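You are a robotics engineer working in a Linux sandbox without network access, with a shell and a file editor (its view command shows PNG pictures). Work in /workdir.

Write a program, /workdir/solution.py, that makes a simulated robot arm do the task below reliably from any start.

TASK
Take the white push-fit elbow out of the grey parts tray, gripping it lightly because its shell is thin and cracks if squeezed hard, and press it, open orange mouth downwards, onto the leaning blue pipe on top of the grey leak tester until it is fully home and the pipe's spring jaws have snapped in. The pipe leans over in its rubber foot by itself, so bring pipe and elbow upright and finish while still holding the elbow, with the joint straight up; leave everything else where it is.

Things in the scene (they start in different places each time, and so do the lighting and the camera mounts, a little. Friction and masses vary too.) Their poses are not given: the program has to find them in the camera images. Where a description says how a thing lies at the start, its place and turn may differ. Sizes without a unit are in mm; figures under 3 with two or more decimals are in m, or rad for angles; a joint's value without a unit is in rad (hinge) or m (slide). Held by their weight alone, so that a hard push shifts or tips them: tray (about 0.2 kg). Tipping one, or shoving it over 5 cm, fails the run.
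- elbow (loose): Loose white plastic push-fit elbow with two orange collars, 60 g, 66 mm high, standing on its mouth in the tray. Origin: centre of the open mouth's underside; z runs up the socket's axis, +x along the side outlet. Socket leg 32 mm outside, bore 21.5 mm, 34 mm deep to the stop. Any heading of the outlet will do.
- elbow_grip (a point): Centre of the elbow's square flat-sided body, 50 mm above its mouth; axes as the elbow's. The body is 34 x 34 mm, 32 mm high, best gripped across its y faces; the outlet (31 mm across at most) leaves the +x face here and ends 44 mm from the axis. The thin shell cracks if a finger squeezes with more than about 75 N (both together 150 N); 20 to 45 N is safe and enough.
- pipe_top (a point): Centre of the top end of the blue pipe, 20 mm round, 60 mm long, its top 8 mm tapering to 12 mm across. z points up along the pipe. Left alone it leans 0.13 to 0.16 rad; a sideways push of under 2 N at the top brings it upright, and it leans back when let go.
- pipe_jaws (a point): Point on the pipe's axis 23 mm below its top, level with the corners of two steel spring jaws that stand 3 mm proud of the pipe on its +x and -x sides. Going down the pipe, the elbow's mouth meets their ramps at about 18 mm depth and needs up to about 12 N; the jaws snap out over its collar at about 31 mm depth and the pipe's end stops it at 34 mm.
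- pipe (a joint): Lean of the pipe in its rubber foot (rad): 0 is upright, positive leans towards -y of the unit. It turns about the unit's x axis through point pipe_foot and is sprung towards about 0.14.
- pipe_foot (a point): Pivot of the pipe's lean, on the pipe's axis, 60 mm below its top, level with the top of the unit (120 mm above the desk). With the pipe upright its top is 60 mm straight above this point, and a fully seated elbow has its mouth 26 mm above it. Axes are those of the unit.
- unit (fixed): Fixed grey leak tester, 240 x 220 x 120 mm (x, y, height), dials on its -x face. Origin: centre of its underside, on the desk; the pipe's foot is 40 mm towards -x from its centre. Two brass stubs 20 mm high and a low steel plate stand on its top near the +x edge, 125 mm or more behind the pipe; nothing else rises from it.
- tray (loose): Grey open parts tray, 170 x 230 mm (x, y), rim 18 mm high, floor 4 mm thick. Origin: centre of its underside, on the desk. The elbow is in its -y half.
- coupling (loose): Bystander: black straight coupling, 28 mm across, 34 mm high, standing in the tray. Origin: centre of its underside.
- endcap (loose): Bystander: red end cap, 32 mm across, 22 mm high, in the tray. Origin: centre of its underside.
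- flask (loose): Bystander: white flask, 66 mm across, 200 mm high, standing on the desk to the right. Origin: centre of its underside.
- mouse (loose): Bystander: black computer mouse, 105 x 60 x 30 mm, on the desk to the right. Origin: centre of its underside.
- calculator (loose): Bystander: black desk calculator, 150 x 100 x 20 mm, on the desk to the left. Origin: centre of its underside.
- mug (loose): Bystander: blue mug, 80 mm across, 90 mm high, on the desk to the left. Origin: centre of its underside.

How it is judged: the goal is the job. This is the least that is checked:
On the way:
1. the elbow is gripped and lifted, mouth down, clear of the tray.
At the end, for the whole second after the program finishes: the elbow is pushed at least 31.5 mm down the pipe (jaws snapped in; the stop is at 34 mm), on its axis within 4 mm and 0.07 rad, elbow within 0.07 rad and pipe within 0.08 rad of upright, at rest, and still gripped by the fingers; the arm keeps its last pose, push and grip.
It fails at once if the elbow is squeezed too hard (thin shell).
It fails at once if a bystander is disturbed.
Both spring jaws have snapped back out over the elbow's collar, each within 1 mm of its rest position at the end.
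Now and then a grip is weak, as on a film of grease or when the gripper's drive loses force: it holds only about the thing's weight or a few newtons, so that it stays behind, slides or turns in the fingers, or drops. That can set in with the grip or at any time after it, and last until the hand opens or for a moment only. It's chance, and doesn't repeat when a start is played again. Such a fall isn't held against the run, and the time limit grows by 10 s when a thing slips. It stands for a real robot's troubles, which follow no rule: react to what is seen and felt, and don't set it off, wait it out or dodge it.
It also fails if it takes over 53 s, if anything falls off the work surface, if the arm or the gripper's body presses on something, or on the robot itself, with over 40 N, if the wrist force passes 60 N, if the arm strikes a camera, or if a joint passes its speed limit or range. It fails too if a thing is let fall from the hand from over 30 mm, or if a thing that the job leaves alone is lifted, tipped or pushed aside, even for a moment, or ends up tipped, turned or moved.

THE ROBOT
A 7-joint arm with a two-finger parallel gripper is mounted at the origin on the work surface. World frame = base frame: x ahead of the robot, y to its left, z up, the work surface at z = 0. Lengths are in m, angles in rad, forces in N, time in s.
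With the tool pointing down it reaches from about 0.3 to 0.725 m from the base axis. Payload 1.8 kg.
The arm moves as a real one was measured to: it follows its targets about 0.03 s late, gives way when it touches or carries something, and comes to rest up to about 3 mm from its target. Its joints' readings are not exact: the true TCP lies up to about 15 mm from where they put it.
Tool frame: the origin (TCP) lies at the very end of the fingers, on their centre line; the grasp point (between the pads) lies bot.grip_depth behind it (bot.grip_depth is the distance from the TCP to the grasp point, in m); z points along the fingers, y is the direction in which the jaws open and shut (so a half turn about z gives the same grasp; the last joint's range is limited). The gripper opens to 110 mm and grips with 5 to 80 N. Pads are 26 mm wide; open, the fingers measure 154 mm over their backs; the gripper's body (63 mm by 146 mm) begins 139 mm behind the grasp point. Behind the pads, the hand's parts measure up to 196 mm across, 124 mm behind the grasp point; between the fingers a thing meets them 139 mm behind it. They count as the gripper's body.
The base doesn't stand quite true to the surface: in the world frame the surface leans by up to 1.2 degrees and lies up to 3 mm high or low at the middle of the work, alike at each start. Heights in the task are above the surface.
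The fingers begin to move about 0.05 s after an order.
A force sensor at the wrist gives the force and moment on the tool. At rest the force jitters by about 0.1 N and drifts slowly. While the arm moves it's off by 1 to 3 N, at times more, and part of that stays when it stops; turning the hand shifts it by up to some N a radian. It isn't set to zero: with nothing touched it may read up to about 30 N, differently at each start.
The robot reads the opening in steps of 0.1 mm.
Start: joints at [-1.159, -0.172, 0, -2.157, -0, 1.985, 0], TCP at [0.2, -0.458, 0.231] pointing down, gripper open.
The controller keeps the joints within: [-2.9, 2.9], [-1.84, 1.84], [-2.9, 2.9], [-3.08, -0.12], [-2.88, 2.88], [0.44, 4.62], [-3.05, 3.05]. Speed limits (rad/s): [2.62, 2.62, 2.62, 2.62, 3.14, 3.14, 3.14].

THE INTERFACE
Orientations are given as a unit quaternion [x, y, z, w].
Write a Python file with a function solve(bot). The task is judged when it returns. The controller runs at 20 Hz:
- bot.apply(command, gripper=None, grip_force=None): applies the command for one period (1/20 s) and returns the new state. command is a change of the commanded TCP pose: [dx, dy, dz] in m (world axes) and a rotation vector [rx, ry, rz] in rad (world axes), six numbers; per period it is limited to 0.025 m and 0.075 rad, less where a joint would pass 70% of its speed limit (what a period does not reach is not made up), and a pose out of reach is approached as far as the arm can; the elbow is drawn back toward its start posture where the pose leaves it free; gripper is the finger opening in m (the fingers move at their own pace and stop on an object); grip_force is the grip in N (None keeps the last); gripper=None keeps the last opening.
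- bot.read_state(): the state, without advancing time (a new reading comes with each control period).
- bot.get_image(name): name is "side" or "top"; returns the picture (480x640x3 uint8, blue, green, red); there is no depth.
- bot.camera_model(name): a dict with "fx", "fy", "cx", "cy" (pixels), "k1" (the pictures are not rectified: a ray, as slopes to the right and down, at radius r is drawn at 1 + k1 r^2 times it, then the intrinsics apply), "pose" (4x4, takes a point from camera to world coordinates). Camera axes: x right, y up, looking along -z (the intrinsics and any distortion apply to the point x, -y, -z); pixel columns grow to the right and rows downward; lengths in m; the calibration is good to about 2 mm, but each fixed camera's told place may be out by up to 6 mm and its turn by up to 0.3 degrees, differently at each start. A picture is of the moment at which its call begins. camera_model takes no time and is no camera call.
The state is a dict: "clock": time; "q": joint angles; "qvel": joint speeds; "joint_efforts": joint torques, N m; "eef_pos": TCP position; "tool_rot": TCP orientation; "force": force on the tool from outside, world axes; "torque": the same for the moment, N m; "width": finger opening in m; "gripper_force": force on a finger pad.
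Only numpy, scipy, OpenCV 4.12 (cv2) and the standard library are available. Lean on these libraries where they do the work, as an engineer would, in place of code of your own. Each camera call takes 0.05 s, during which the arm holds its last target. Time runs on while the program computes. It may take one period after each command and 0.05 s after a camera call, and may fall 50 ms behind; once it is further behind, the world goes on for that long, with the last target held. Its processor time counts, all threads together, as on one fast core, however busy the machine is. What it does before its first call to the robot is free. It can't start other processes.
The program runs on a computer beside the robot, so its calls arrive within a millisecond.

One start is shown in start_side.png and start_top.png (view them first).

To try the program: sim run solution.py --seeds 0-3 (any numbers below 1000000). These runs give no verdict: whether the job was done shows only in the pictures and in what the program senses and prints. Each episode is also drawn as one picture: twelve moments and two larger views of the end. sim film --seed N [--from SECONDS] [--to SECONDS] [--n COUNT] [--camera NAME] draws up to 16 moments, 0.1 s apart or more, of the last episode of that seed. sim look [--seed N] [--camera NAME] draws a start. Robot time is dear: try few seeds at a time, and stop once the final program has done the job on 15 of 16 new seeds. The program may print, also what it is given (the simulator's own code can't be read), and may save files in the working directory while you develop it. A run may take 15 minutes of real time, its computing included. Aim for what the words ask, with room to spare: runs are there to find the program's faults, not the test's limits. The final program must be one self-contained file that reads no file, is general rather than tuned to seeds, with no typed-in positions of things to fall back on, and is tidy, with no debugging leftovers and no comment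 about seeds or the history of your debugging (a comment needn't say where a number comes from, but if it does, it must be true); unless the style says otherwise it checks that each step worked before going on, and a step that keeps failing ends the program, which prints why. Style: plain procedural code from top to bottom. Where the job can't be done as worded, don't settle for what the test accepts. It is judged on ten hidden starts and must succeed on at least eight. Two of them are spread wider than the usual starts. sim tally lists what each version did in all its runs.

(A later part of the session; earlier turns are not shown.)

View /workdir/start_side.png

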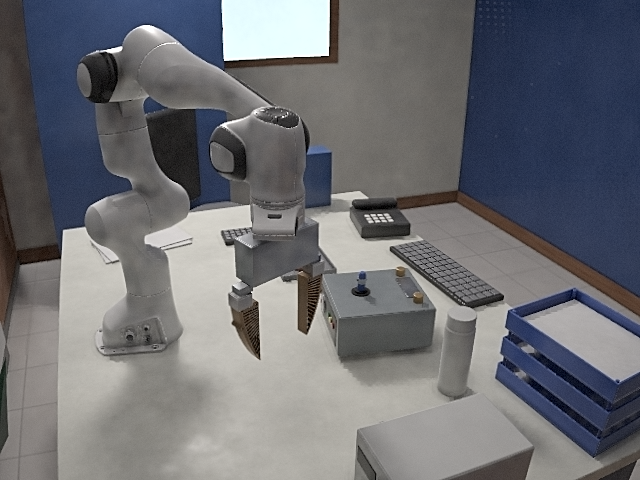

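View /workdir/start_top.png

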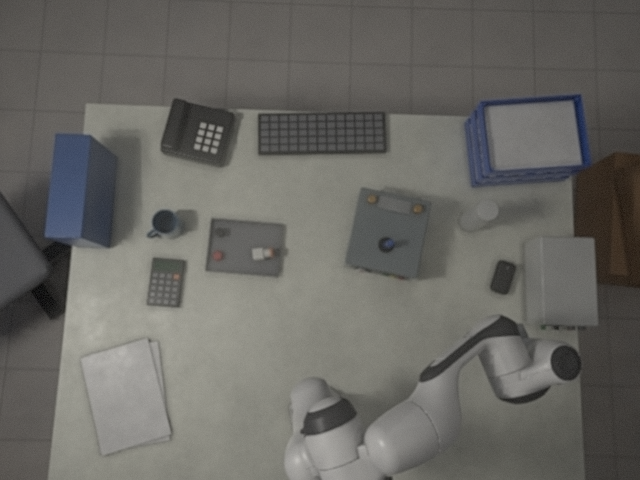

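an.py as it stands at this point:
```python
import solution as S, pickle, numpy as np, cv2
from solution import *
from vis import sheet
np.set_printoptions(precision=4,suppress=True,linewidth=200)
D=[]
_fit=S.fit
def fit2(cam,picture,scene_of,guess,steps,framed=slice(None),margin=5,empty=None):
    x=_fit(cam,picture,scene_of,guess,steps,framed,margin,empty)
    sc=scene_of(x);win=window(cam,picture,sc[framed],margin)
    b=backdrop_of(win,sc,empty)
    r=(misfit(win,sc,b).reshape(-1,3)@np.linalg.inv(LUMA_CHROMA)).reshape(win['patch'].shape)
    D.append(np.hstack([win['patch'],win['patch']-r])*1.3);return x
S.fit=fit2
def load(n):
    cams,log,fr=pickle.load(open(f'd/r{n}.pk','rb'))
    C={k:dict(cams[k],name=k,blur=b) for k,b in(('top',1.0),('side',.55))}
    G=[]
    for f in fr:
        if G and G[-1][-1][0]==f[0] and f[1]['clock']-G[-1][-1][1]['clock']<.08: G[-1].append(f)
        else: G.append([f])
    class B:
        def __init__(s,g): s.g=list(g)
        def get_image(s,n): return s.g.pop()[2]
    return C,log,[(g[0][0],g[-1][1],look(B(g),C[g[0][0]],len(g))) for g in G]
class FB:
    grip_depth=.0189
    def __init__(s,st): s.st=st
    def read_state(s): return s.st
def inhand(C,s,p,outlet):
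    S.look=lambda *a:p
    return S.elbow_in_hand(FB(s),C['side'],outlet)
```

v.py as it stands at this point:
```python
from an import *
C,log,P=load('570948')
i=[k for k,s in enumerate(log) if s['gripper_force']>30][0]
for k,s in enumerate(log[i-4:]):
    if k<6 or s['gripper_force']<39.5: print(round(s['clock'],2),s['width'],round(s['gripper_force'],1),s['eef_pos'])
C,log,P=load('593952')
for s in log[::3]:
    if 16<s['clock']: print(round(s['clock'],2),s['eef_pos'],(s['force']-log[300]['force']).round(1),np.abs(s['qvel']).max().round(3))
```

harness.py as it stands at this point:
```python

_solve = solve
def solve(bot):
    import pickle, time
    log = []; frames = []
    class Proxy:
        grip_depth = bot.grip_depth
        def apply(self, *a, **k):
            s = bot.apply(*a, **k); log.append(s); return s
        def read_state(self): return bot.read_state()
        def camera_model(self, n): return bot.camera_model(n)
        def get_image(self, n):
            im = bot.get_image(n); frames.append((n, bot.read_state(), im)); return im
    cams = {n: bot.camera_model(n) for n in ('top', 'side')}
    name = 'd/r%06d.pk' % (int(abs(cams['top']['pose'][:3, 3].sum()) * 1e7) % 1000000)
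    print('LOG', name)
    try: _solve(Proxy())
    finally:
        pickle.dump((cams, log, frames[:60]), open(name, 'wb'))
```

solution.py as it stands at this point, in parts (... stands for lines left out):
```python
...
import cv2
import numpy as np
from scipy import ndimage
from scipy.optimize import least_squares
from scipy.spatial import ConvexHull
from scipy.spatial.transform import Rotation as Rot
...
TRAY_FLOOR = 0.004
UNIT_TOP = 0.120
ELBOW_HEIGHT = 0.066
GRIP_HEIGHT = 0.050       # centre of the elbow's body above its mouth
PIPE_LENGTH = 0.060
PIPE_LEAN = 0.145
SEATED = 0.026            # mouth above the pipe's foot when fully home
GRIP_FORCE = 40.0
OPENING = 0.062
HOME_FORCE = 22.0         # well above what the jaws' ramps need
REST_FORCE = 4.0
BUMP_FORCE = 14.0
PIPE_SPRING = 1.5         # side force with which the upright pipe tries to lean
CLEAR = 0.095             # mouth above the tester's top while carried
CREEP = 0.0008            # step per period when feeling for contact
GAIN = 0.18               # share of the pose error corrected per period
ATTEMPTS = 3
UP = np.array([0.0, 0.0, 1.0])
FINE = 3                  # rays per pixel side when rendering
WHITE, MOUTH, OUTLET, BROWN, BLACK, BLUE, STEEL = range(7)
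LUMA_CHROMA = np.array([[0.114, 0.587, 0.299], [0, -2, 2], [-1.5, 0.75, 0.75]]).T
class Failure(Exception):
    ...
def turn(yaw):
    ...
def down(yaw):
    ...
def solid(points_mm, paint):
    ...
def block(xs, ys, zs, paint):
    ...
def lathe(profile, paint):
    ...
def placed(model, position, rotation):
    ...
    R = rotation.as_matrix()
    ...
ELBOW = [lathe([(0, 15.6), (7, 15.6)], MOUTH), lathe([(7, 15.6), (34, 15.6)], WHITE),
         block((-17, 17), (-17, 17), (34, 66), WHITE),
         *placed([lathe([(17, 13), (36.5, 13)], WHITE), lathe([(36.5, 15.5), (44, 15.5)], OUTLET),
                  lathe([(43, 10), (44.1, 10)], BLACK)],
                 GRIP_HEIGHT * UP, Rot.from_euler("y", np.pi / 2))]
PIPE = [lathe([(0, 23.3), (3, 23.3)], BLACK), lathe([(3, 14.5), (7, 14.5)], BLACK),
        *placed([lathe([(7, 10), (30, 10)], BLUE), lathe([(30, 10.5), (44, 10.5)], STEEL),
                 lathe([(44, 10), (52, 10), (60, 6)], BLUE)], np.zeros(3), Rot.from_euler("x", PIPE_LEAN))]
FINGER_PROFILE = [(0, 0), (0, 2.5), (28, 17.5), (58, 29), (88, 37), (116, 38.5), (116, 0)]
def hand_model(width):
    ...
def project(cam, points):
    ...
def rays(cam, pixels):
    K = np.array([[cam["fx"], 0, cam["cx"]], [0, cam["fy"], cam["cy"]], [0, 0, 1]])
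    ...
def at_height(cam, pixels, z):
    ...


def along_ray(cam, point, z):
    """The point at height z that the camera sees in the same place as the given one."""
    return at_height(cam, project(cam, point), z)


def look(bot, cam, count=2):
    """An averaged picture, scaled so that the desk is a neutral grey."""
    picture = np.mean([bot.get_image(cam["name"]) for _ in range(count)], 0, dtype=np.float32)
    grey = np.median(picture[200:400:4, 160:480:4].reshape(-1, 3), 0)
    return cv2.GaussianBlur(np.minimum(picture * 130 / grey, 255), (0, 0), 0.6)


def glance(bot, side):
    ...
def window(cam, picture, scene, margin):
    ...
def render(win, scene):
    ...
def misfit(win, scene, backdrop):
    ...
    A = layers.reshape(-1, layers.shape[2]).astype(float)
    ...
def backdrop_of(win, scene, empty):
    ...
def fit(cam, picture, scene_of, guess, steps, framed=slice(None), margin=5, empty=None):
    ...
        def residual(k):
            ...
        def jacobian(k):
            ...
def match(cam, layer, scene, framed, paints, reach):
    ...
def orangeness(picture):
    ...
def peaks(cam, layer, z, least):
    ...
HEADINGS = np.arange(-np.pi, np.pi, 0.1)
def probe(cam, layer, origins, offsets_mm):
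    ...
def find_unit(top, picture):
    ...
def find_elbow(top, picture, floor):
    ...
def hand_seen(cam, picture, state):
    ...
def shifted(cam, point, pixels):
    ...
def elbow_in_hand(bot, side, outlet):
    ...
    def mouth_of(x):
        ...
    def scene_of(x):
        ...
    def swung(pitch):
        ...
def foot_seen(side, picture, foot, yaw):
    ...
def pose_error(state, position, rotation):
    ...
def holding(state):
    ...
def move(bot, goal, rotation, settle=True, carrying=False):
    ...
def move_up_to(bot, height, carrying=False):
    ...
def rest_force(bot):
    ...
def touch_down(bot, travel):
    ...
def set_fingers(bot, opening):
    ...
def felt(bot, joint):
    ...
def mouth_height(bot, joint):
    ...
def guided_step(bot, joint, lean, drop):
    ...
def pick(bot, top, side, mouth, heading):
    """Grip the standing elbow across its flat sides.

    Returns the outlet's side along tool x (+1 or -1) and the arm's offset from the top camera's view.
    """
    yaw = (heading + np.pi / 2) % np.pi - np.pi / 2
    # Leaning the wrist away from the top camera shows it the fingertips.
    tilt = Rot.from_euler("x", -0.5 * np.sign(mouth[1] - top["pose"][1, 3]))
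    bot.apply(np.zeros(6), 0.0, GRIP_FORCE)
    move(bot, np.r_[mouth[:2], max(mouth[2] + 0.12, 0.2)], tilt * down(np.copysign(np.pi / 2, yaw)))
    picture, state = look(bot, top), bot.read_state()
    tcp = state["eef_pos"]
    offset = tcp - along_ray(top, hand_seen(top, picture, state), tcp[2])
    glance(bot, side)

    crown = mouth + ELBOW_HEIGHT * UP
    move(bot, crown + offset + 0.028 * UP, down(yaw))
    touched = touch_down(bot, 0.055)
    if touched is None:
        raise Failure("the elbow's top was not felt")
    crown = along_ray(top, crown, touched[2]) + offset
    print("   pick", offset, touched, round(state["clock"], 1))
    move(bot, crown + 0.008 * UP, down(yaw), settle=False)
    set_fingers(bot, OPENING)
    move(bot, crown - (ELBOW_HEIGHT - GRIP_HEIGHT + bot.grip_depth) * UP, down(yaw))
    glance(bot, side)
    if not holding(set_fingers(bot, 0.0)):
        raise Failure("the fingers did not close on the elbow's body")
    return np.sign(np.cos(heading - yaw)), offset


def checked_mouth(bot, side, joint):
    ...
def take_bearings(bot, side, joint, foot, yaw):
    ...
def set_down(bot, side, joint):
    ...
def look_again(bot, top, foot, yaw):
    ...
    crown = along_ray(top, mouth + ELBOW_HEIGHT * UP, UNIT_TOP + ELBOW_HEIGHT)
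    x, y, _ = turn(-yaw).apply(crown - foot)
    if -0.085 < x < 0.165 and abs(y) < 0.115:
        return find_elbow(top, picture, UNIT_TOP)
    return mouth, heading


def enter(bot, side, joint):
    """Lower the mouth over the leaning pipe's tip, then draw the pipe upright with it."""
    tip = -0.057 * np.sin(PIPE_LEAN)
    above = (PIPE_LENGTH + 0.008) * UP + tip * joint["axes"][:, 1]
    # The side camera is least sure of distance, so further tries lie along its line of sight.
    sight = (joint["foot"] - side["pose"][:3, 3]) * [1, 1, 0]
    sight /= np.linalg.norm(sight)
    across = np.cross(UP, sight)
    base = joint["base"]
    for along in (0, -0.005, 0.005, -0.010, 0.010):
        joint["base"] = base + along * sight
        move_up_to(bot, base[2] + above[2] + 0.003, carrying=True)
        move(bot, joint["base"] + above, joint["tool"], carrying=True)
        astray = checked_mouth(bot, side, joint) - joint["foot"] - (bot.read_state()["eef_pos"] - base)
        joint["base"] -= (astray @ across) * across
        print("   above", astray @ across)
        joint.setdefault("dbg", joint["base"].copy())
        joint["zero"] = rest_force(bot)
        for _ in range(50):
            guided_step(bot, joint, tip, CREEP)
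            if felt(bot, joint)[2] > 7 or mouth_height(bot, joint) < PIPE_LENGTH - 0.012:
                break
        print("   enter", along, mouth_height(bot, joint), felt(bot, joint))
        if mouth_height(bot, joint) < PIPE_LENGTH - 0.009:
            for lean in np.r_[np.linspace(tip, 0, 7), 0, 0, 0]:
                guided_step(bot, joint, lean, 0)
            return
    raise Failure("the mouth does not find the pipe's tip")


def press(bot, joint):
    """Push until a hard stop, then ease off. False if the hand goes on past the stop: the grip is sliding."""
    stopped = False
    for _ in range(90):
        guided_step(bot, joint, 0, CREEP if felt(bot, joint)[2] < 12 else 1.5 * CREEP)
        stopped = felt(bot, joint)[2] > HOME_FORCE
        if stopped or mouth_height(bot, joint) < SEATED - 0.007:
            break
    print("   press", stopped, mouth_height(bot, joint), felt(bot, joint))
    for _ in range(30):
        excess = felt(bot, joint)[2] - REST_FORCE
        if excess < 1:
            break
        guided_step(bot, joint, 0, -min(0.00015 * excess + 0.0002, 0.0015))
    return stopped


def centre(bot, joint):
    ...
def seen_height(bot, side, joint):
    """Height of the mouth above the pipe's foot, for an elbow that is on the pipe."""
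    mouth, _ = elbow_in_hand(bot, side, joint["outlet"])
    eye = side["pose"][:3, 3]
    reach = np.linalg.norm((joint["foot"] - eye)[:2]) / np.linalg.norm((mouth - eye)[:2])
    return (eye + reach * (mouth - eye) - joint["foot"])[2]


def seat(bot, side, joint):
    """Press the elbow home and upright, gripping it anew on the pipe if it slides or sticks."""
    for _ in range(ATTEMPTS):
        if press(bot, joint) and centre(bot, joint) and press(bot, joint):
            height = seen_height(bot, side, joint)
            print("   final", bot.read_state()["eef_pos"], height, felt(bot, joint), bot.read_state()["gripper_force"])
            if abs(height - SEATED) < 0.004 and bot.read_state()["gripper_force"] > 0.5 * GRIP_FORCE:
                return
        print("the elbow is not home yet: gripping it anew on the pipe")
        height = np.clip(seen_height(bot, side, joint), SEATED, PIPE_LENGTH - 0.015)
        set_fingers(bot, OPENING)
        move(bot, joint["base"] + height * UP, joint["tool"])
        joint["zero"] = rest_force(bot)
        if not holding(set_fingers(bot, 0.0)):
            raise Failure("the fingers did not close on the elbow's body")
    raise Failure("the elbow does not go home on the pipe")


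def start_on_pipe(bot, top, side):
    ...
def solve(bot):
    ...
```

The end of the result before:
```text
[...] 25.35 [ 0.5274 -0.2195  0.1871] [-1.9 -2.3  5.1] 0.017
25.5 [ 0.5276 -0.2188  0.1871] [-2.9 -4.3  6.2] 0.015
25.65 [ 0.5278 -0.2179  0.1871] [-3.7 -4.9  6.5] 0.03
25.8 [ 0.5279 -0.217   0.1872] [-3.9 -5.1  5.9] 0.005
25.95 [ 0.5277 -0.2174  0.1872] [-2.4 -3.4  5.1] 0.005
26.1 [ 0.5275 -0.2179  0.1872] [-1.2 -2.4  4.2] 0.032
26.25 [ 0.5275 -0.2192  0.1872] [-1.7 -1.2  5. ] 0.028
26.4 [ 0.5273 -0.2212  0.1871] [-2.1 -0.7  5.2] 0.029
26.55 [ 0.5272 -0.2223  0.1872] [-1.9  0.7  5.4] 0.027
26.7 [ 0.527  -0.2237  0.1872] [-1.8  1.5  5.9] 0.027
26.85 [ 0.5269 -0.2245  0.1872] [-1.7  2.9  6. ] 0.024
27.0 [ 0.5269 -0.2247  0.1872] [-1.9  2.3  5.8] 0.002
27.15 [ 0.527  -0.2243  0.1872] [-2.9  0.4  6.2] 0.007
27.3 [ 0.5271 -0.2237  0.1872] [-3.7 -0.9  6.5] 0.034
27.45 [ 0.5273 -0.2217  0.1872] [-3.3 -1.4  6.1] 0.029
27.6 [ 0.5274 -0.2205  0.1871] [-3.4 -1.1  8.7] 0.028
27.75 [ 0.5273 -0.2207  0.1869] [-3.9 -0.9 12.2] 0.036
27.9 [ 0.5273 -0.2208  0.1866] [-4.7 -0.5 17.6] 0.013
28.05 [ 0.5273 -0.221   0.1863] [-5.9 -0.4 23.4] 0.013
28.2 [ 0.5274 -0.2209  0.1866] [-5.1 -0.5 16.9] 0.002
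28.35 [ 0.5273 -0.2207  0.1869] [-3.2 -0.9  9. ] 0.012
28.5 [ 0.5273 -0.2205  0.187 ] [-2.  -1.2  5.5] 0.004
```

```bash
cd /workdir; python3 - <<'E'
s=open('solution.py').read()
def R(a,b,n=1):
    global s
    assert a in s,a
    s=s.replace(a,b)
R('''    tilt = Rot.from_euler("x", -0.5 * np.sign(mouth[1] - top["pose"][1, 3]))
''','''    # The viewing place is near the elbow, but where the forearm is out of the way and the arm can reach.
    view = np.clip(mouth + 0.12 * UP, [0.48, -0.28, 0.21], [0.6, 0.28, 0.3])
    tilt = Rot.from_euler("x", -0.58 * np.sign(view[1] - top["pose"][1, 3]))
''')
R("np.r_[mouth[:2], max(mouth[2] + 0.12, 0.2)], tilt","view, tilt")
R('''    move(bot, crown + offset + 0.028 * UP, down(yaw))
''','''    move(bot, crown + offset + 0.03 * UP, down(yaw))
''')
R("touch_down(bot, 0.055)","touch_down(bot, 0.052)")
a=s.index("def enter(");b=s.index("def press(")
s=s[:a]+'''def enter(bot, side, joint):
    """Lower the mouth over the leaning pipe's tip, then draw the pipe upright with it."""
    tip = -0.057 * np.sin(PIPE_LEAN)
    over_tip = PIPE_LENGTH * UP + tip * joint["axes"][:, 1]
    sight = (joint["foot"] - side["pose"][:3, 3]) * [1, 1, 0]
    sight /= np.linalg.norm(sight)
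    across = np.cross(UP, sight)
    base = joint["base"]
    # The side camera is least sure of distance, so further tries lie along its line of sight.
    for along in (0, -0.005, 0.005, -0.010, 0.010):
        move_up_to(bot, base[2] + PIPE_LENGTH + 0.018, carrying=True)
        move(bot, base + along * sight + over_tip + 0.018 * UP, joint["tool"], carrying=True)
        expected = joint["foot"] + bot.read_state()["eef_pos"] - base
        astray = at_distance_of(side, checked_mouth(bot, side, joint), expected) - expected
        slid = astray[2] if abs(astray[2]) > 0.005 else 0
        joint["base"] = base + along * sight - (astray @ across) * across - slid * UP
        print("   above", astray @ across, astray[2])
        joint.setdefault("dbg", joint["base"].copy())
        move(bot, joint["base"] + over_tip + 0.009 * UP, joint["tool"], carrying=True)
        joint["zero"] = rest_force(bot)
        for _ in range(50):
            guided_step(bot, joint, tip, CREEP)
            if felt(bot, joint)[2] > 7 or mouth_height(bot, joint) < PIPE_LENGTH - 0.012:
                break
        print("   enter", along, mouth_height(bot, joint), felt(bot, joint))
        if mouth_height(bot, joint) < PIPE_LENGTH - 0.009:
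            for lean in np.r_[np.linspace(tip, 0, 7), 0, 0, 0]:
                guided_step(bot, joint, lean, 0)
            return
    raise Failure("the mouth does not find the pipe's tip")


'''+s[b:]
R('''    eye = side["pose"][:3, 3]
    reach = np.linalg.norm((joint["foot"] - eye)[:2]) / np.linalg.norm((mouth - eye)[:2])
    return (eye + reach * (mouth - eye) - joint["foot"])[2]
''','''    return (at_distance_of(side, mouth, joint["foot"]) - joint["foot"])[2]
''')
R('''def look(bot''','''def at_distance_of(cam, point, other):
    """The point on the same ray that lies, in plan, as far from the camera as the other."""
    eye = cam["pose"][:3, 3]
    return eye + (point - eye) * np.linalg.norm((other - eye)[:2]) / np.linalg.norm((point - eye)[:2])


def look(bot''')
R('''        joint["zero"] = rest_force(bot)
        if not holding(set_f''','''        if not holding(set_f''')
open('solution.py','w').write(s)

h=open('harness.py').read()
h=h.replace('''            s = bot.apply(*a, **k); log.append(s); return s
''','''            if len(a) > 1 and a[1] and a[1] > .05: F['n'] = F['arm'] = 0
            if F['n'] > 0:
                F['n'] -= 1
                s = bot.apply(a[0], F['w'] if F['n'] else 0.0, F['f'])
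            else: s = bot.apply(*a, **k)
            if F['arm'] and s['force'][2] - F['z'] > 3:
                F.update(arm=0, n=999, w=.036, f=40); s = dict(s, force=log[-1]['force'])
            log.append(s); return s
''').replace('''    class Proxy:''','''    F = dict(n=0, arm=0); G = globals()
    def once(name, nth, before):
        f = G[name]; c = [0]
        def g(*a, **k):
            c[0] += 1
            if c[0] == nth: print('   INJECT', MODE, round(bot.read_state()['clock'], 1)); before(*a)
            return f(*a, **k)
        G[name] = g
    def tilt(b, *a):
        s = b.read_state(); R = Rot.from_quat(s['tool_rot']); Q = R * Rot.from_euler('y', SW)
        move(b, s['eef_pos'] + (Q.apply([0,0,1]) - R.apply([0,0,1])) * .019, Q)
    def shove(b, side, j): j['base'] += np.array([.003, .008, 0]) * SW
    if MODE == 'press': once('press', 1, lambda *a: F.update(n=999, w=0.0, f=5))
    if MODE == 'behind': once('take_bearings', 1, lambda *a: F.update(n=22, w=.036, f=40))
    if MODE == 'touch': once('touch_down', 2, lambda *a: F.update(arm=1, z=bot.read_state()['force'][2]))
    if MODE == 'swing': once('set_fingers', 2, tilt)
    if MODE == 'miss': once('enter', 1, shove)
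    class Proxy:''').replace('''    try: _solve(Proxy())
''','''    try:
        _solve(Proxy())
        if MODE == 'pull':
            s0 = bot.read_state()
            for i in range(40):
                s = bot.apply([0, 0, .0008, 0, 0, 0])
                if s['force'][2] - s0['force'][2] < -16: break
            print('   PULL rise mm', 1000 * (s['eef_pos'][2] - s0['eef_pos'][2]), 'dF', s['force'] - s0['force'])
''')
open('harness.py','w').write(h)
E
cat > go.sh <<'E'
(cat solution.py; echo "MODE='$2'; SW=${3:-0}"; cat harness.py) > dev$2.py; sim run dev$2.py --seeds $1 | grep -v drawn | cut -c1-150
E
sh go.sh 18 pull; sh go.sh 19 press; sh go.sh 20 behind; sh go.sh 21 touch; sh go.sh 22 swing 0.35; sh go.sh 23 miss 1
```

```text
seed 18: ran (31.53 s, 0.83 s of it while the program computed)
  peaks (forces smoothed over 0.04 s; joint_speed as a share of its limit): {'wrist_N': 22.73, 'joint_speed': 0.6}
  printed:
    LOG d/r261060.pk
       [0.5394 0.2372 0.12  ] -0.33 [ 0.4371 -0.2874  0.004 ] 1.29
       pick [ 0.0034  0.0005 -0.    ] [ 0.4406 -0.2868  0.0789] 4.9
       inhand 15.7 0.81 [-0.005   0.0355  0.    ] [-0.0016  0.034  -0.0068] [22866.]
       inhand 17.6 0.82 [-0.0056  0.0355  0.    ] [0.0009 0.0363 0.013 ] [23534.]
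       inhand 19.8 0.77 [-0.0043  0.0348  0.    ] [-0.0053  0.032  -0.0512] [21972.]
       above 0.005275495164791507 0.0016218736969868253
       enter 0 0.047326942572535 [-0.1367  0.6115  0.6989]
       press True 0.023373466744790516 [-3.9585 -1.3973 23.7293]
       ends [ 0.0065 -0.0012]
       press True 0.023437340660781736 [-3.9269 -2.4067 22.5541]
       inhand 29.3 0.73 [-0.0062  0.0341  0.    ] [-0.0041  0.0344 -0.0043] [22428.]
       final [0.5433 0.24   0.183 ] 0.02550453779787093 [-1.2158 -0.9787  4.5111] 39.88818636711585
       ERR along 2.4 across -0.2 z 24.2 outlet 1
    Done: the elbow is home on the pipe and held upright.
       PULL rise mm 3.0188857016907598 dF [  1.3461   0.2111 -16.9079]
1 run
seed 19: ran (39.3 s, 1.45 s of it while the program computed)
  peaks (forces smoothed over 0.04 s; joint_speed as a share of its limit): {'wrist_N': 22.35, 'joint_speed': 0.35}
  printed:
    LOG d/r445559.pk
       [0.4821 0.2518 0.12  ] -0.35 [ 0.6022 -0.222   0.004 ] -0.02
       pick [ 0.     -0.0029 -0.    ] [ 0.6022 -0.2254  0.0814] 3.8
       inhand 15.2 0.82 [0.0031 0.0337 0.    ] [0.0038 0.0308 0.0112] [22943.]
       inhand 17.1 0.83 [0.0031 0.033  0.    ] [ 0.0025  0.0313 -0.0117] [19958.]
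       inhand 19.3 0.9 [0.0037 0.0342 0.    ] [0.0044 0.0311 0.0119] [24683.]
       above -0.0011346626100204233 2.1367375710901193e-05
       enter 0 0.05816138066630258 [-0.8581 -0.3352  7.8874]
       inhand 22.6 0.89 [0.0031 0.0349 0.    ] [0.0041 0.032  0.0206] [24724.]
       above -0.0012099567403555892 0.0005678887647911912
       enter -0.005 0.05833145610752616 [-1.1671 -0.4737  7.753 ]
       inhand 25.9 0.86 [0.0031 0.0349 0.    ] [0.0052 0.0321 0.0264] [23720.]
       above -0.0021338957301015814 1.4860266454086446e-05
       enter 0.005 0.04753202213669619 [ 0.1617 -0.245   0.1359]
       INJECT press 28.8
       press False 0.018768495065649093 [-0.5163 -1.2824 11.167 ]
    the elbow is not home yet: gripping it anew on the pipe
       inhand 31.4 0.86 [0.0036 0.029  0.    ] [0.0057 0.0239 0.033 ] [23673.]
       press True 0.02548564804955014 [-3.7068 -2.4428 22.2749]
       ends [ 0.0054 -0.003 ]
       press True 0.025485060842244306 [-3.0784 -3.8773 23.4917]
       inhand 37.8 0.89 [0.005  0.0363 0.    ] [ 0.0048  0.0342 -0.0007] [22711.]
       final [0.4757 0.2542 0.1832] 0.026653777244970603 [ 0.0117 -1.4144  4.7334] 39.956486638802744
       ERR along 6.3 across -0.9 z 26.1 outlet 1
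    Done: the elbow is home on the pipe and held upright.
1 run
seed 20: ran (43.53 s, 1.62 s of it while the program computed)
  peaks (forces smoothed over 0.04 s; joint_speed as a share of its limit): {'wrist_N': 22.38, 'joint_speed': 0.58}
  printed:
    LOG d/r748265.pk
       [0.4842 0.1791 0.12  ] 0.02 [ 0.4617 -0.1644  0.004 ] 0.34
       pick [0.0052 0.0097 0.    ] [ 0.4674 -0.1552  0.0775] 5.0
       INJECT behind 10.8
    Attempt 1: the elbow has left the fingers 12.0
       pick [0.0046 0.0097 0.    ] [ 0.4679 -0.1532  0.0775] 17.6
       inhand 28.1 0.65 [-0.0014  0.0367  0.    ] [0.0055 0.0328 0.0547] [33286.]
       inhand 30.1 0.67 [-0.0007  0.0369  0.    ] [0.0031 0.0327 0.0138] [30501.]
       inhand 32.3 0.77 [0.0005 0.0375 0.    ] [ 0.0018  0.0319 -0.007 ] [34165.]
       above 0.0013004320802809594 0.0015201523994988753
       enter 0 0.047456202877696335 [-0.4672  0.3412  0.328 ]
       press True 0.023854469381808407 [-4.7646 -0.8555 23.2391]
       ends [ 0.0071 -0.0015]
       press True 0.02390526299180773 [-4.6038 -2.0756 22.488 ]
       inhand 41.8 0.74 [-0.0008  0.0374  0.    ] [0.003  0.0327 0.0287] [29377.]
       final [0.4837 0.1924 0.1822] 0.026764177912336817 [-1.3225 -1.0557  4.8166] 39.985311068594456
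       ERR along 2.5 across -1.0 z 24.5 outlet 1
    Done: the elbow is home on the pipe and held upright.
1 run
seed 21: ran (29.78 s, 2.13 s of it while the program computed)
  peaks (forces smoothed over 0.04 s; joint_speed as a share of its limit): {'wrist_N': 5.59, 'joint_speed': 0.43}
  printed:
    LOG d/r572400.pk
       [ 0.5305 -0.1829  0.12  ] -0.33 [0.4716 0.3858 0.004 ] -1.73
       pick [-0.008  -0.0045 -0.    ] [0.4633 0.3811 0.0735] 5.6
       inhand 17.0 0.83 [0.0035 0.034  0.    ] [ 0.0026  0.0365 -0.0067] [20107.]
       INJECT touch 17.2
       inhand 18.8 0.81 [0.004  0.0341 0.    ] [ 0.0025  0.0374 -0.008 ] [20924.]
       inhand 21.1 0.46 [ 0.0048  0.0292 -0.4   ] [0.0074 0.0391 0.1192] [21621. 25159.]
       above -0.005148406372711597 -0.00962850155404349
       enter 0 0.047547064150883694 [-0.1937  0.0053  0.336 ]
       press False 0.018771159093057432 [-0.449   0.0334  0.5155]
    the elbow is not home yet: gripping it anew on the pipe
       inhand 26.3 0.64 [ 0.0045  0.0077 -0.4   ] [-0.004   0.0063 -0.6403] [40253. 31133.]
    Stopped: the fingers did not close on the elbow's body
1 run
seed 22: ran (23.42 s, 0.97 s of it while the program computed)
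  peaks (forces smoothed over 0.04 s; joint_speed as a share of its limit): {'wrist_N': 7.22, 'joint_speed': 0.81}
  printed:
    LOG d/r889401.pk
       [0.4904 0.2437 0.12  ] 0.12 [ 0.449  -0.1585  0.004 ] -1.31
       pick [0.0052 0.0077 0.    ] [ 0.4544 -0.1509  0.0772] 3.6
       INJECT swing 8.6
       inhand 14.9 0.79 [-0.0238  0.0337 -0.4   ] [-0.0157  0.0352 -0.3511] [26471. 22144.]
    Attempt 1: the elbow slipped in the fingers 15.3
       inhand 15.4 0.78 [-0.0238  0.0343 -0.4   ] [-0.0158  0.0358 -0.3482] [26465. 22024.]
    Stopped: no standing elbow is to be seen
1 run
seed 23: ran (34.73 s, 1.33 s of it while the program computed)
  peaks (forces smoothed over 0.04 s; joint_speed as a share of its limit): {'wrist_N': 22.29, 'joint_speed': 0.36}
  printed:
    LOG d/r585851.pk
       [ 0.5158 -0.1937  0.12  ] -0.31 [0.4291 0.3371 0.004 ] -3.12
       pick [-0.0025  0.0096 -0.    ] [0.4267 0.3464 0.0728] 5.5
       inhand 17.5 0.86 [-0.0014  0.0338  0.    ] [-0.0014  0.033  -0.018 ] [21323.]
       inhand 19.2 0.87 [-0.0015  0.0333  0.    ] [-0.0017  0.0345 -0.0297] [19931.]
       INJECT miss 19.4
       inhand 21.5 0.9 [-0.0019  0.0327  0.    ] [-0.      0.0322 -0.021 ] [21235.]
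       above -0.0004821606427888799 0.004017812508354951
       enter 0 0.06024562674301656 [-1.292  -1.1872  7.7531]
       inhand 24.9 0.89 [-0.0019  0.0321  0.    ] [-0.0003  0.0319 -0.0187] [21846.]
       above -0.0003664754476324249 0.004003374327355286
       enter -0.005 0.04733955700703779 [-1.0303 -0.6962  0.4263]
       press True 0.026601775696259322 [-5.8269 -4.5595 22.336 ]
       ends [-0.0004 -0.0085]
       press True 0.026631928458546478 [-5.4118 -1.153  22.3217]
       inhand 33.2 0.89 [-0.0019  0.0338  0.    ] [-0.0015  0.0337 -0.0236] [24872.]
       final [ 0.5214 -0.1849  0.1864] 0.02630211379751854 [-1.8534 -1.0399  4.6183] 39.81648961334713
       ERR along -9.5 across 0.9 z 27.3 outlet -1
    Done: the elbow is home on the pipe and held upright.
1 run
```

```bash
cd /workdir; cat > v.py <<'E'
from an import *
import glob
for f in sorted(glob.glob('d/r*.pk')):
    name=f[3:9];C,log,P=load(name)
    i=[k for k,s in enumerate(log) if s['width']>.005 and s['eef_pos'][2]<.1][0]
    s=min(log[:i],key=lambda s:s['eef_pos'][2]);p=s['eef_pos']
    print(name,p,round(1000*(p[2]-.07-.022*(p[0]-.5)+.011*p[1]),1),s['q'].round(2))
L=[]
for name,t0,t1 in(('572400',17.5,22),('889401',15.5,20)):
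    C,log,P=load(name)
    for s in [s for s in log if t0<s['clock']<t1][::3]:print(round(s['clock'],2),round(s['width'],4),round(s['gripper_force'],1),s['eef_pos'],s['force'].round(1))
    for n,s,p in P[5:]:
        u,v=project(C[n],s['eef_pos'] if n=='side' else [.48,.24,.12]).astype(int);r=35 if n=='side' else 60; L.append(p[v-r:v+r,u-r:u+r]*1.3)
sheet(L,4)
E
python3 v.py
```

View /workdir/z0.png

```text
054039 [0.5292 0.236  0.0753] 7.2 [ 0.37  0.23  0.05 -2.08 -0.02  2.31 -0.15]
099820 [ 0.4597 -0.1781  0.0777] 6.6 [-0.46 -0.    0.09 -2.39  0.    2.39 -0.84]
107640 [0.5996 0.0791 0.0778] 6.5 [-0.02  0.3   0.16 -1.98 -0.06  2.27  1.02]
192784 [ 0.6433 -0.1709  0.0815] 6.4 [-0.31  0.46  0.06 -1.72 -0.03  2.18  1.3 ]
261060 [ 0.4406 -0.2868  0.0789] 7.0 [-0.64  0.08  0.06 -2.28 -0.01  2.36 -1.87]
288053 [0.5027 0.2095 0.0673] -0.5 [-1.49 -0.55  1.83 -2.18  0.67  2.21  1.34]
321028 [ 0.6007 -0.2961  0.0824] 7.0 [-0.56  0.47  0.11 -1.69 -0.06  2.16 -0.41]
337465 [ 0.6292 -0.221   0.0817] 6.5 [-0.35  0.46  0.01 -1.71 -0.01  2.17 -1.09]
359641 [0.4964 0.2339 0.0669] -0.5 [-1.45 -0.57  1.83 -2.16  0.7   2.19  1.47]
361926 [0.5032 0.2763 0.066 ] -1.0 [-1.48 -0.65  1.88 -2.06  0.75  2.14  0.19]
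387735 [ 0.4906 -0.1701  0.0781] 6.4 [-0.4   0.07  0.07 -2.3  -0.01  2.37 -0.73]
445559 [ 0.6022 -0.2253  0.0813] 6.6 [-0.45  0.4   0.11 -1.82 -0.05  2.21 -0.3 ]
477749 [ 0.4988 -0.3238  0.0807] 7.2 [-0.59  0.26  0.02 -2.02 -0.01  2.28 -0.92]
503422 [ 0.5631 -0.2199  0.0802] 6.4 [-0.41  0.29  0.04 -1.98 -0.02  2.27 -1.44]
529116 [0.5636 0.2626 0.0759] 7.4 [ 0.35  0.34  0.09 -1.91 -0.04  2.26  0.75]
557766 [0.5518 0.1689 0.0762] 6.9 [ 0.18  0.22  0.12 -2.09 -0.04  2.31  1.25]
570948 [0.6173 0.1599 0.0776] 6.7 [ 0.22  0.38  0.04 -1.84 -0.02  2.23 -0.34]
572400 [0.4633 0.3811 0.0734] 8.4 [ 0.61  0.29  0.08 -2.   -0.03  2.29 -0.71]
576941 [ 0.5582 -0.1746  0.0796] 6.4 [-0.35  0.24  0.04 -2.06 -0.01  2.3  -1.18]
585851 [0.4266 0.3465 0.0728] 8.2 [ 0.66  0.16  0.02 -2.19 -0.01  2.35  0.66]
593952 [0.4331 0.2444 0.0733] 7.5 [ 0.45  0.02  0.06 -2.38 -0.    2.4   0.13]
748265 [ 0.4671 -0.1551  0.0775] 6.5 [-0.42 -0.    0.1  -2.39  0.    2.39 -0.66]
889401 [ 0.4544 -0.1509  0.0772] 6.5 [-0.44 -0.04  0.12 -2.44  0.01  2.4   0.98]
907171 [ 0.6802 -0.2093  0.0828] 6.5 [-0.34  0.61  0.06 -1.47 -0.04  2.08  0.85]
17.52 0.0324 39.9 [ 0.4673 -0.1684  0.1765] [-8.8  8.6 -1.3]
17.68 0.0324 39.9 [ 0.4674 -0.1684  0.1732] [-8.8  8.5 -1.7]
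17.82 0.0324 39.9 [ 0.4675 -0.1684  0.1711] [-8.9  8.7 -1.4]
17.98 0.0324 39.9 [ 0.4674 -0.1684  0.1688] [-8.7  8.4 -1.4]
18.12 0.0324 39.9 [ 0.4675 -0.1684  0.1662] [-8.8  8.5 -1.3]
18.27 0.0324 39.9 [ 0.4675 -0.1684  0.1639] [-8.9  8.7 -1.3]
18.43 0.0324 39.9 [ 0.4674 -0.1684  0.1616] [-8.9  8.5 -1.5]
18.57 0.0324 39.9 [ 0.4675 -0.1685  0.1597] [-8.6  8.4  0.4]
19.05 0.036 0.0 [ 0.4677 -0.1685  0.1565] [-8.8  8.5 -0.7]
19.2 0.036 0.0 [ 0.4691 -0.169   0.1588] [-8.4  8.7 -2.1]
19.35 0.036 0.0 [ 0.4694 -0.169   0.1758] [-9.   8.8 -1.8]
19.5 0.036 0.0 [ 0.4686 -0.1684  0.2045] [-8.9  9.4 -0.6]
19.65 0.036 0.0 [ 0.4679 -0.1682  0.2252] [-8.8  8.6  0.2]
19.8 0.036 0.0 [ 0.4681 -0.1684  0.2329] [-8.5  8.4  0. ]
19.95 0.036 0.0 [ 0.4676 -0.1685  0.2329] [-8.8  8.6 -1.3]
20.1 0.036 0.0 [ 0.4718 -0.1706  0.2335] [-10.    9.5  -1.5]
20.25 0.036 0.0 [ 0.4906 -0.1784  0.2333] [-9.   8.6 -0.5]
20.4 0.036 0.0 [ 0.5106 -0.1869  0.232 ] [-8.3  8.4 -1.7]
20.55 0.036 0.0 [ 0.5216 -0.1912  0.234 ] [-7.8  8.  -0.7]
20.7 0.036 0.0 [ 0.5225 -0.1915  0.2349] [-8.8  8.6 -1.3]
20.85 0.036 0.0 [ 0.5225 -0.1914  0.2348] [-8.8  8.6 -1.1]
21.89 0.036 0.0 [ 0.5224 -0.1914  0.2348] [-8.9  8.5 -1. ]
15.77 0.0318 40.0 [0.5533 0.2584 0.1778] [ -5.9 -15.5 -26.2]
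15.92 0.0318 40.0 [0.5629 0.2618 0.1801] [ -0.5 -14.8 -26.8]
16.07 0.0318 40.0 [0.555  0.2624 0.1859] [ -8.3 -14.2 -23.8]
16.22 0.0318 40.0 [0.5424 0.2563 0.176 ] [-11.1 -17.2 -29.6]
16.37 0.0318 40.0 [0.5653 0.2581 0.1814] [ -1.5 -15.6 -25.2]
16.52 0.0318 40.0 [0.5574 0.2596 0.1808] [ -6.1 -14.9 -26.8]
16.67 0.0318 40.0 [0.5527 0.2603 0.1826] [ -6.3 -14.6 -25.8]
16.82 0.0318 40.0 [0.5555 0.2574 0.1817] [ -5.5 -15.5 -26.4]
16.97 0.0318 40.0 [0.5555 0.2591 0.1807] [ -6.1 -15.2 -26.4]
17.12 0.0318 40.0 [0.5557 0.2591 0.181 ] [ -5.7 -15.4 -26.3]
17.27 0.0318 40.0 [0.556  0.2586 0.181 ] [ -5.6 -15.4 -26.3]
17.42 0.0318 40.0 [0.5556 0.2589 0.1804] [ -5.8 -15.1 -26.3]
17.57 0.0318 40.0 [0.556  0.2584 0.1773] [ -5.6 -15.4 -26.7]
17.72 0.0318 40.0 [0.556  0.2587 0.1747] [ -5.5 -15.3 -26.5]
17.87 0.0318 40.0 [0.5558 0.2587 0.1727] [ -5.8 -15.3 -26. ]
18.02 0.0318 40.0 [0.556  0.2585 0.1701] [ -5.9 -15.1 -26.5]
18.17 0.0318 40.0 [0.556  0.2587 0.1677] [ -6.  -15.3 -26.5]
18.32 0.0318 40.0 [0.5559 0.2586 0.1654] [ -5.6 -15.1 -26.4]
18.47 0.0318 40.0 [0.556  0.2586 0.1629] [ -5.2 -15.5 -26. ]
18.62 0.0318 40.0 [0.556  0.2587 0.1607] [ -6.8 -15.9 -22.4]
18.77 0.0318 40.0 [0.5566 0.2589 0.1606] [ -6.6 -15.6 -21.9]
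18.92 0.0411 0.0 [0.5565 0.2589 0.16  ] [ -5.4 -15.2 -25.3]
19.07 0.0611 0.0 [0.5557 0.2584 0.156 ] [ -5.7 -15.4 -26.6]
19.22 0.062 0.0 [0.5562 0.2589 0.1564] [ -5.8 -15.2 -26. ]
19.37 0.062 0.0 [0.5566 0.2591 0.1571] [ -5.5 -15.4 -27.1]
19.52 0.062 0.0 [0.5583 0.2589 0.1682] [ -6.  -15.3 -27.5]
19.67 0.062 0.0 [0.5578 0.2589 0.1969] [ -6.  -15.4 -26.3]
19.82 0.062 0.0 [0.5567 0.2586 0.2291] [ -5.6 -15.5 -26.1]
19.97 0.062 0.0 [0.5566 0.2586 0.254 ] [ -5.1 -15.7 -25.4]
```

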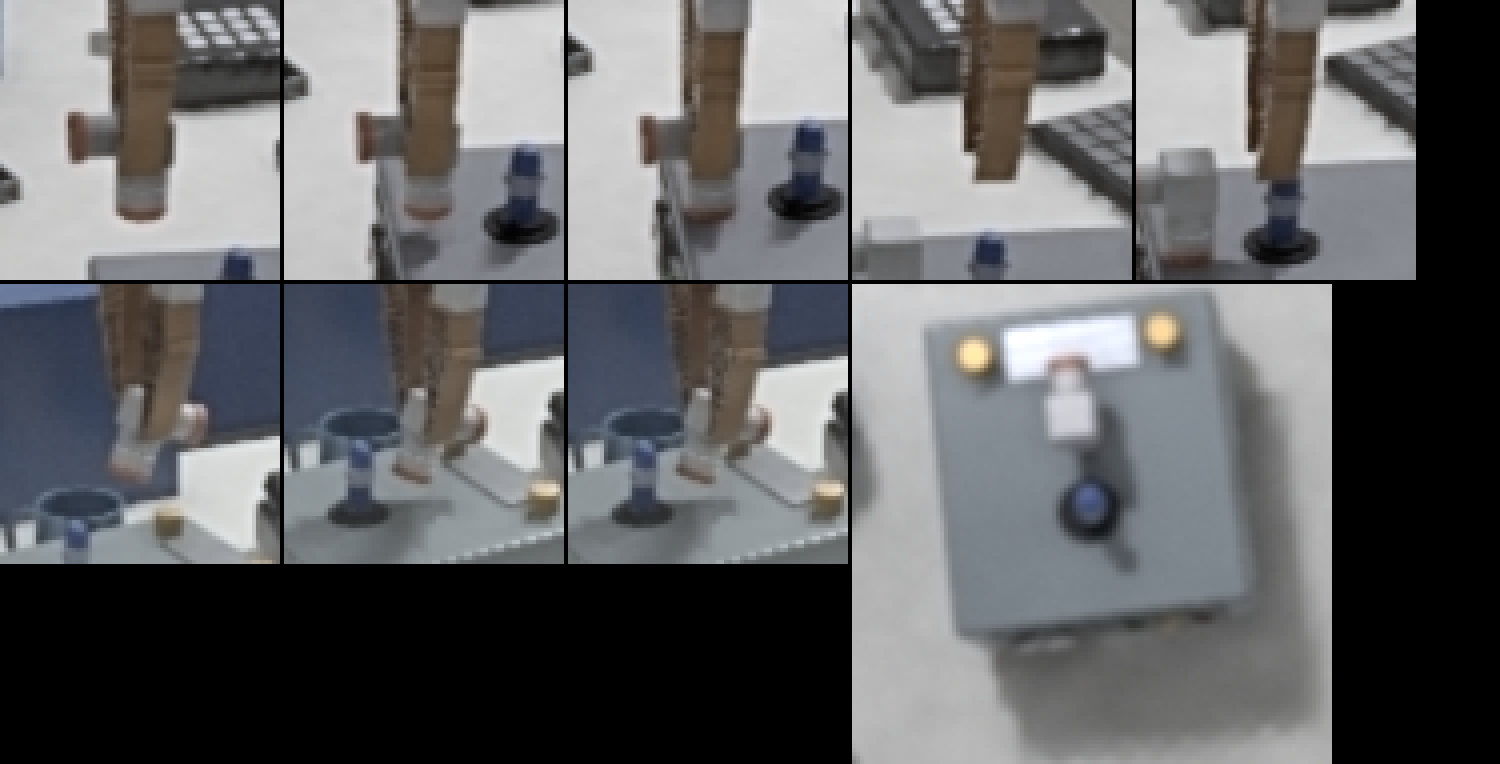

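```bash
cd /workdir; cat > v.py <<'E'
from an import *
import glob
for name in('359641','593952'):
    C,log,P=load(name)
    for s in log[:330:12]: print(round(s['clock'],1),s['eef_pos'].round(2),s['q'].round(2))
    print()
for f in sorted(glob.glob('d/r*.pk')):
    C,log,P=load(f[3:9]);q=np.array([s['q'] for s in log]);print(f,q.min(0).round(1),q.max(0).round(1))
E
python3 v.py
```

```text
0.4 [ 0.2  -0.46  0.23] [-1.16 -0.17 -0.   -2.16 -0.    1.99 -0.  ]
1.0 [ 0.2  -0.46  0.26] [-1.16 -0.19  0.   -2.1  -0.    1.91  0.  ]
1.6 [ 0.21 -0.44  0.26] [-1.15 -0.23  0.01 -2.14 -0.    1.92  0.03]
2.2 [ 0.25 -0.35  0.25] [-1.07 -0.49  0.13 -2.42  0.03  2.    0.25]
2.8 [ 0.32 -0.17  0.23] [-0.82 -0.8   0.43 -2.65  0.15  2.02  0.78]
3.4 [0.41 0.03 0.22] [-0.67 -0.64  0.9  -2.43  0.15  1.98  1.5 ]
4.0 [0.47 0.17 0.21] [-1.24 -0.33  1.71 -1.98 -0.08  1.83  2.02]
4.6 [0.49 0.23 0.2 ] [-1.45 -0.65  1.86 -1.71  0.17  1.7   1.94]
5.2 [0.5  0.24 0.2 ] [-1.44 -0.74  1.81 -1.69  0.25  1.68  1.89]
6.0 [0.5  0.24 0.17] [-1.39 -0.7   1.75 -1.83  0.37  1.81  1.8 ]
6.5 [0.5  0.23 0.1 ] [-1.4  -0.49  1.76 -2.15  0.58  2.16  1.55]
7.2 [0.5  0.23 0.1 ] [-1.4  -0.5   1.77 -2.15  0.6   2.16  1.53]
7.8 [0.5  0.23 0.09] [-1.42 -0.52  1.78 -2.15  0.63  2.17  1.51]
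8.3 [0.5  0.23 0.08] [-1.43 -0.54  1.8  -2.16  0.66  2.18  1.49]
8.9 [0.5  0.23 0.07] [-1.45 -0.57  1.82 -2.16  0.69  2.19  1.47]
9.6 [0.5  0.24 0.07] [-1.44 -0.57  1.81 -2.15  0.7   2.18  1.47]
10.2 [0.5  0.23 0.07] [-1.44 -0.58  1.81 -2.15  0.7   2.18  1.47]
10.8 [0.5  0.23 0.03] [-1.52 -0.64  1.91 -2.17  0.79  2.23  1.41]
11.4 [0.5  0.23 0.04] [-1.5  -0.65  1.88 -2.16  0.8   2.22  1.41]
12.0 [0.5  0.24 0.2 ] [-1.23 -0.52  1.49 -2.02  0.56  1.93  1.54]
12.6 [0.5  0.23 0.24] [-1.16 -0.44  1.42 -1.95  0.45  1.84  1.61]
13.2 [0.51 0.13 0.24] [-1.05 -0.27  1.2  -2.02  0.27  1.91  1.27]
13.8 [ 0.55 -0.08  0.24] [-0.95 -0.02  0.8  -1.94  0.02  1.93  0.51]
14.4 [ 0.57 -0.19  0.25] [-0.87  0.14  0.58 -1.77 -0.08  1.89  0.12]
15.2 [ 0.57 -0.19  0.23] [-0.76  0.15  0.46 -1.79 -0.07  1.92  0.09]
15.8 [ 0.57 -0.19  0.18] [-0.67  0.18  0.36 -1.88 -0.07  2.05  0.08]
16.7 [ 0.57 -0.19  0.17] [-0.6   0.18  0.29 -1.89 -0.06  2.06  0.07]
17.3 [ 0.57 -0.19  0.17] [-0.54  0.19  0.23 -1.9  -0.05  2.08  0.07]

0.4 [ 0.2  -0.46  0.23] [-1.16 -0.17  0.   -2.16 -0.    1.99 -0.  ]
1.0 [ 0.2  -0.46  0.26] [-1.16 -0.19 -0.   -2.1  -0.    1.91  0.  ]
1.6 [ 0.21 -0.44  0.26] [-1.14 -0.22  0.02 -2.13 -0.01  1.91 -0.03]
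2.2 [ 0.24 -0.34  0.25] [-1.01 -0.42  0.12 -2.34 -0.07  1.9  -0.17]
2.8 [ 0.3  -0.16  0.23] [-0.64 -0.61  0.34 -2.51 -0.07  1.82 -0.34]
3.4 [0.36 0.05 0.22] [-0.25 -0.35  0.6  -2.33 -0.13  1.76 -0.45]
4.0 [0.41 0.2  0.2 ] [ 0.01  0.05  0.69 -2.   -0.36  1.66 -0.54]
4.6 [0.43 0.24 0.2 ] [ 0.22  0.18  0.58 -1.87 -0.43  1.62 -0.63]
5.4 [0.43 0.25 0.2 ] [ 0.35  0.18  0.45 -1.86 -0.42  1.63 -0.65]
6.0 [0.43 0.25 0.17] [ 0.39  0.13  0.29 -1.95 -0.26  1.79 -0.39]
6.6 [0.43 0.24 0.11] [ 0.37 -0.01  0.16 -2.3  -0.03  2.24  0.05]
7.2 [0.43 0.24 0.1 ] [ 0.39 -0.03  0.13 -2.36  0.    2.33  0.12]
7.8 [0.43 0.24 0.09] [ 0.41 -0.02  0.1  -2.36  0.    2.34  0.13]
8.4 [0.43 0.24 0.09] [ 0.43 -0.    0.08 -2.37  0.    2.36  0.13]
9.0 [0.43 0.24 0.08] [ 0.45  0.01  0.07 -2.38 -0.    2.39  0.13]
9.6 [0.43 0.24 0.08] [ 0.46  0.    0.05 -2.38 -0.    2.38  0.13]
10.2 [0.43 0.24 0.08] [ 0.47  0.    0.04 -2.38 -0.    2.38  0.13]
10.8 [0.43 0.24 0.04] [ 0.48  0.09  0.04 -2.4  -0.    2.49  0.13]
11.4 [0.43 0.24 0.04] [ 0.48  0.08  0.03 -2.4  -0.    2.49  0.13]
12.0 [0.43 0.24 0.18] [ 0.49 -0.14  0.02 -2.26  0.    2.13  0.13]
12.6 [0.43 0.24 0.24] [ 0.49 -0.19  0.02 -2.14  0.    1.95  0.13]
13.2 [0.44 0.16 0.24] [ 0.42 -0.27 -0.06 -2.23 -0.02  1.95  0.08]
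13.8 [ 0.45 -0.05  0.24] [ 0.19 -0.33 -0.26 -2.27 -0.09  1.95 -0.1 ]
14.4 [ 0.47 -0.2   0.25] [-0.   -0.18 -0.37 -2.11 -0.07  1.95 -0.26]
15.2 [ 0.47 -0.21  0.25] [-0.09 -0.14 -0.32 -2.08 -0.05  1.94 -0.29]
15.8 [ 0.47 -0.22  0.18] [-0.16 -0.08 -0.27 -2.19 -0.03  2.11 -0.31]
16.9 [ 0.47 -0.22  0.18] [-0.21 -0.08 -0.22 -2.2  -0.02  2.12 -0.31]
17.5 [ 0.47 -0.22  0.17] [-0.25 -0.07 -0.17 -2.21 -0.01  2.14 -0.32]

d/r054039.pk [-1.2 -0.5 -0.3 -2.4 -0.6  1.6 -0.8] [ 0.4  0.4  0.6 -1.6  0.   2.4  0. ]
d/r099820.pk [-1.2 -0.3 -0.1 -2.4 -0.   1.7 -2.3] [ 0.4  0.1  0.4 -1.9  0.4  2.5  0.5]
d/r107640.pk [-1.2 -0.6 -0.2 -2.5 -0.7  1.7 -0. ] [ 0.1  0.4  1.  -1.7  0.   2.4  2.2]
d/r192784.pk [-1.2 -0.3 -0.  -2.4 -0.1  1.7 -0. ] [ 0.4  0.6  0.3 -1.4  0.3  2.3  1.3]
d/r261060.pk [-1.2 -0.2 -0.1 -2.3 -0.1  1.5 -2.4] [ 0.4  0.4  0.4 -1.5  0.4  2.4  0.8]
d/r288053.pk [-1.6 -0.8 -0.  -2.7 -0.1  1.7 -0.1] [-0.4 -0.1  1.9 -1.8  0.8  2.2  2. ]
d/r321028.pk [-1.2 -0.3 -0.  -2.4 -0.1  1.5 -0.4] [ 0.4  0.7  0.4 -1.   0.3  2.2  0.9]
d/r337465.pk [-1.2 -0.2 -0.  -2.2 -0.   1.6 -2.1] [ 0.4  0.7  0.2 -1.2  0.4  2.3  0.2]
d/r359641.pk [-1.5 -0.8 -0.  -2.7 -0.1  1.7 -0. ] [-0.3  0.2  1.9 -1.7  0.8  2.2  2. ]
d/r361926.pk [-1.5 -0.8 -0.  -2.6 -0.2  1.6 -0.3] [-0.4  0.2  2.  -1.6  0.9  2.2  2.1]
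d/r387735.pk [-1.2 -0.3 -0.1 -2.3 -0.   1.7 -2.3] [ 0.4  0.2  0.3 -1.9  0.4  2.5  0.7]
d/r445559.pk [-1.2 -0.2 -0.  -2.2 -0.1  1.5 -0.3] [ 0.5  0.7  0.3 -1.2  0.3  2.3  1. ]
d/r477749.pk [-1.2 -0.2 -0.  -2.2 -0.1  1.5 -2.4] [ 0.4  0.5  0.4 -1.4  0.4  2.4  0.1]
d/r503422.pk [-1.2 -0.2 -0.  -2.2 -0.   1.6 -2.2] [ 0.4  0.4  0.3 -1.5  0.4  2.4  0.4]
d/r529116.pk [-1.2 -0.7 -0.3 -2.6 -0.7  1.4 -0.1] [ 0.5  0.6  1.3 -1.3  0.1  2.3  2.4]
d/r557766.pk [-1.2 -0.7 -0.3 -2.6 -0.7  1.6 -0.6] [ 0.3  0.4  1.3 -1.7  0.1  2.4  2.4]
d/r570948.pk [-1.2 -0.4 -0.2 -2.3 -0.6  1.6 -0.9] [ 0.3  0.5  0.6 -1.4  0.1  2.3  0. ]
d/r572400.pk [-1.2 -0.5 -0.3 -2.4 -0.6  1.4 -0.7] [ 0.7  0.4  0.7 -1.5  0.   2.4  0. ]
d/r576941.pk [-1.2 -0.2 -0.  -2.2 -0.   1.7 -2.2] [ 0.5  0.3  0.3 -1.6  0.4  2.4  0.7]
d/r585851.pk [-1.2 -0.5 -0.4 -2.4 -0.6  1.4 -0.7] [ 0.7  0.4  0.7 -1.5  0.   2.4  0.7]
d/r593952.pk [-1.2 -0.6 -0.4 -2.5 -0.4  1.6 -0.7] [ 0.5  0.2  0.7 -1.9  0.   2.5  0.1]
d/r748265.pk [-1.2 -0.4 -0.3 -2.4 -0.1  1.6 -2.3] [ 0.4  0.2  0.3 -1.9  0.5  2.5  0.4]
d/r889401.pk [-1.2 -0.4 -0.  -2.6 -0.7  1.7 -0. ] [ 0.8  0.2  0.3 -1.7  0.4  2.6  1.7]
d/r907171.pk [-1.2 -0.2  0.  -2.2 -0.1  1.4 -0. ] [ 0.5  0.9  0.3 -0.7  0.3  2.2  1.1]
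```

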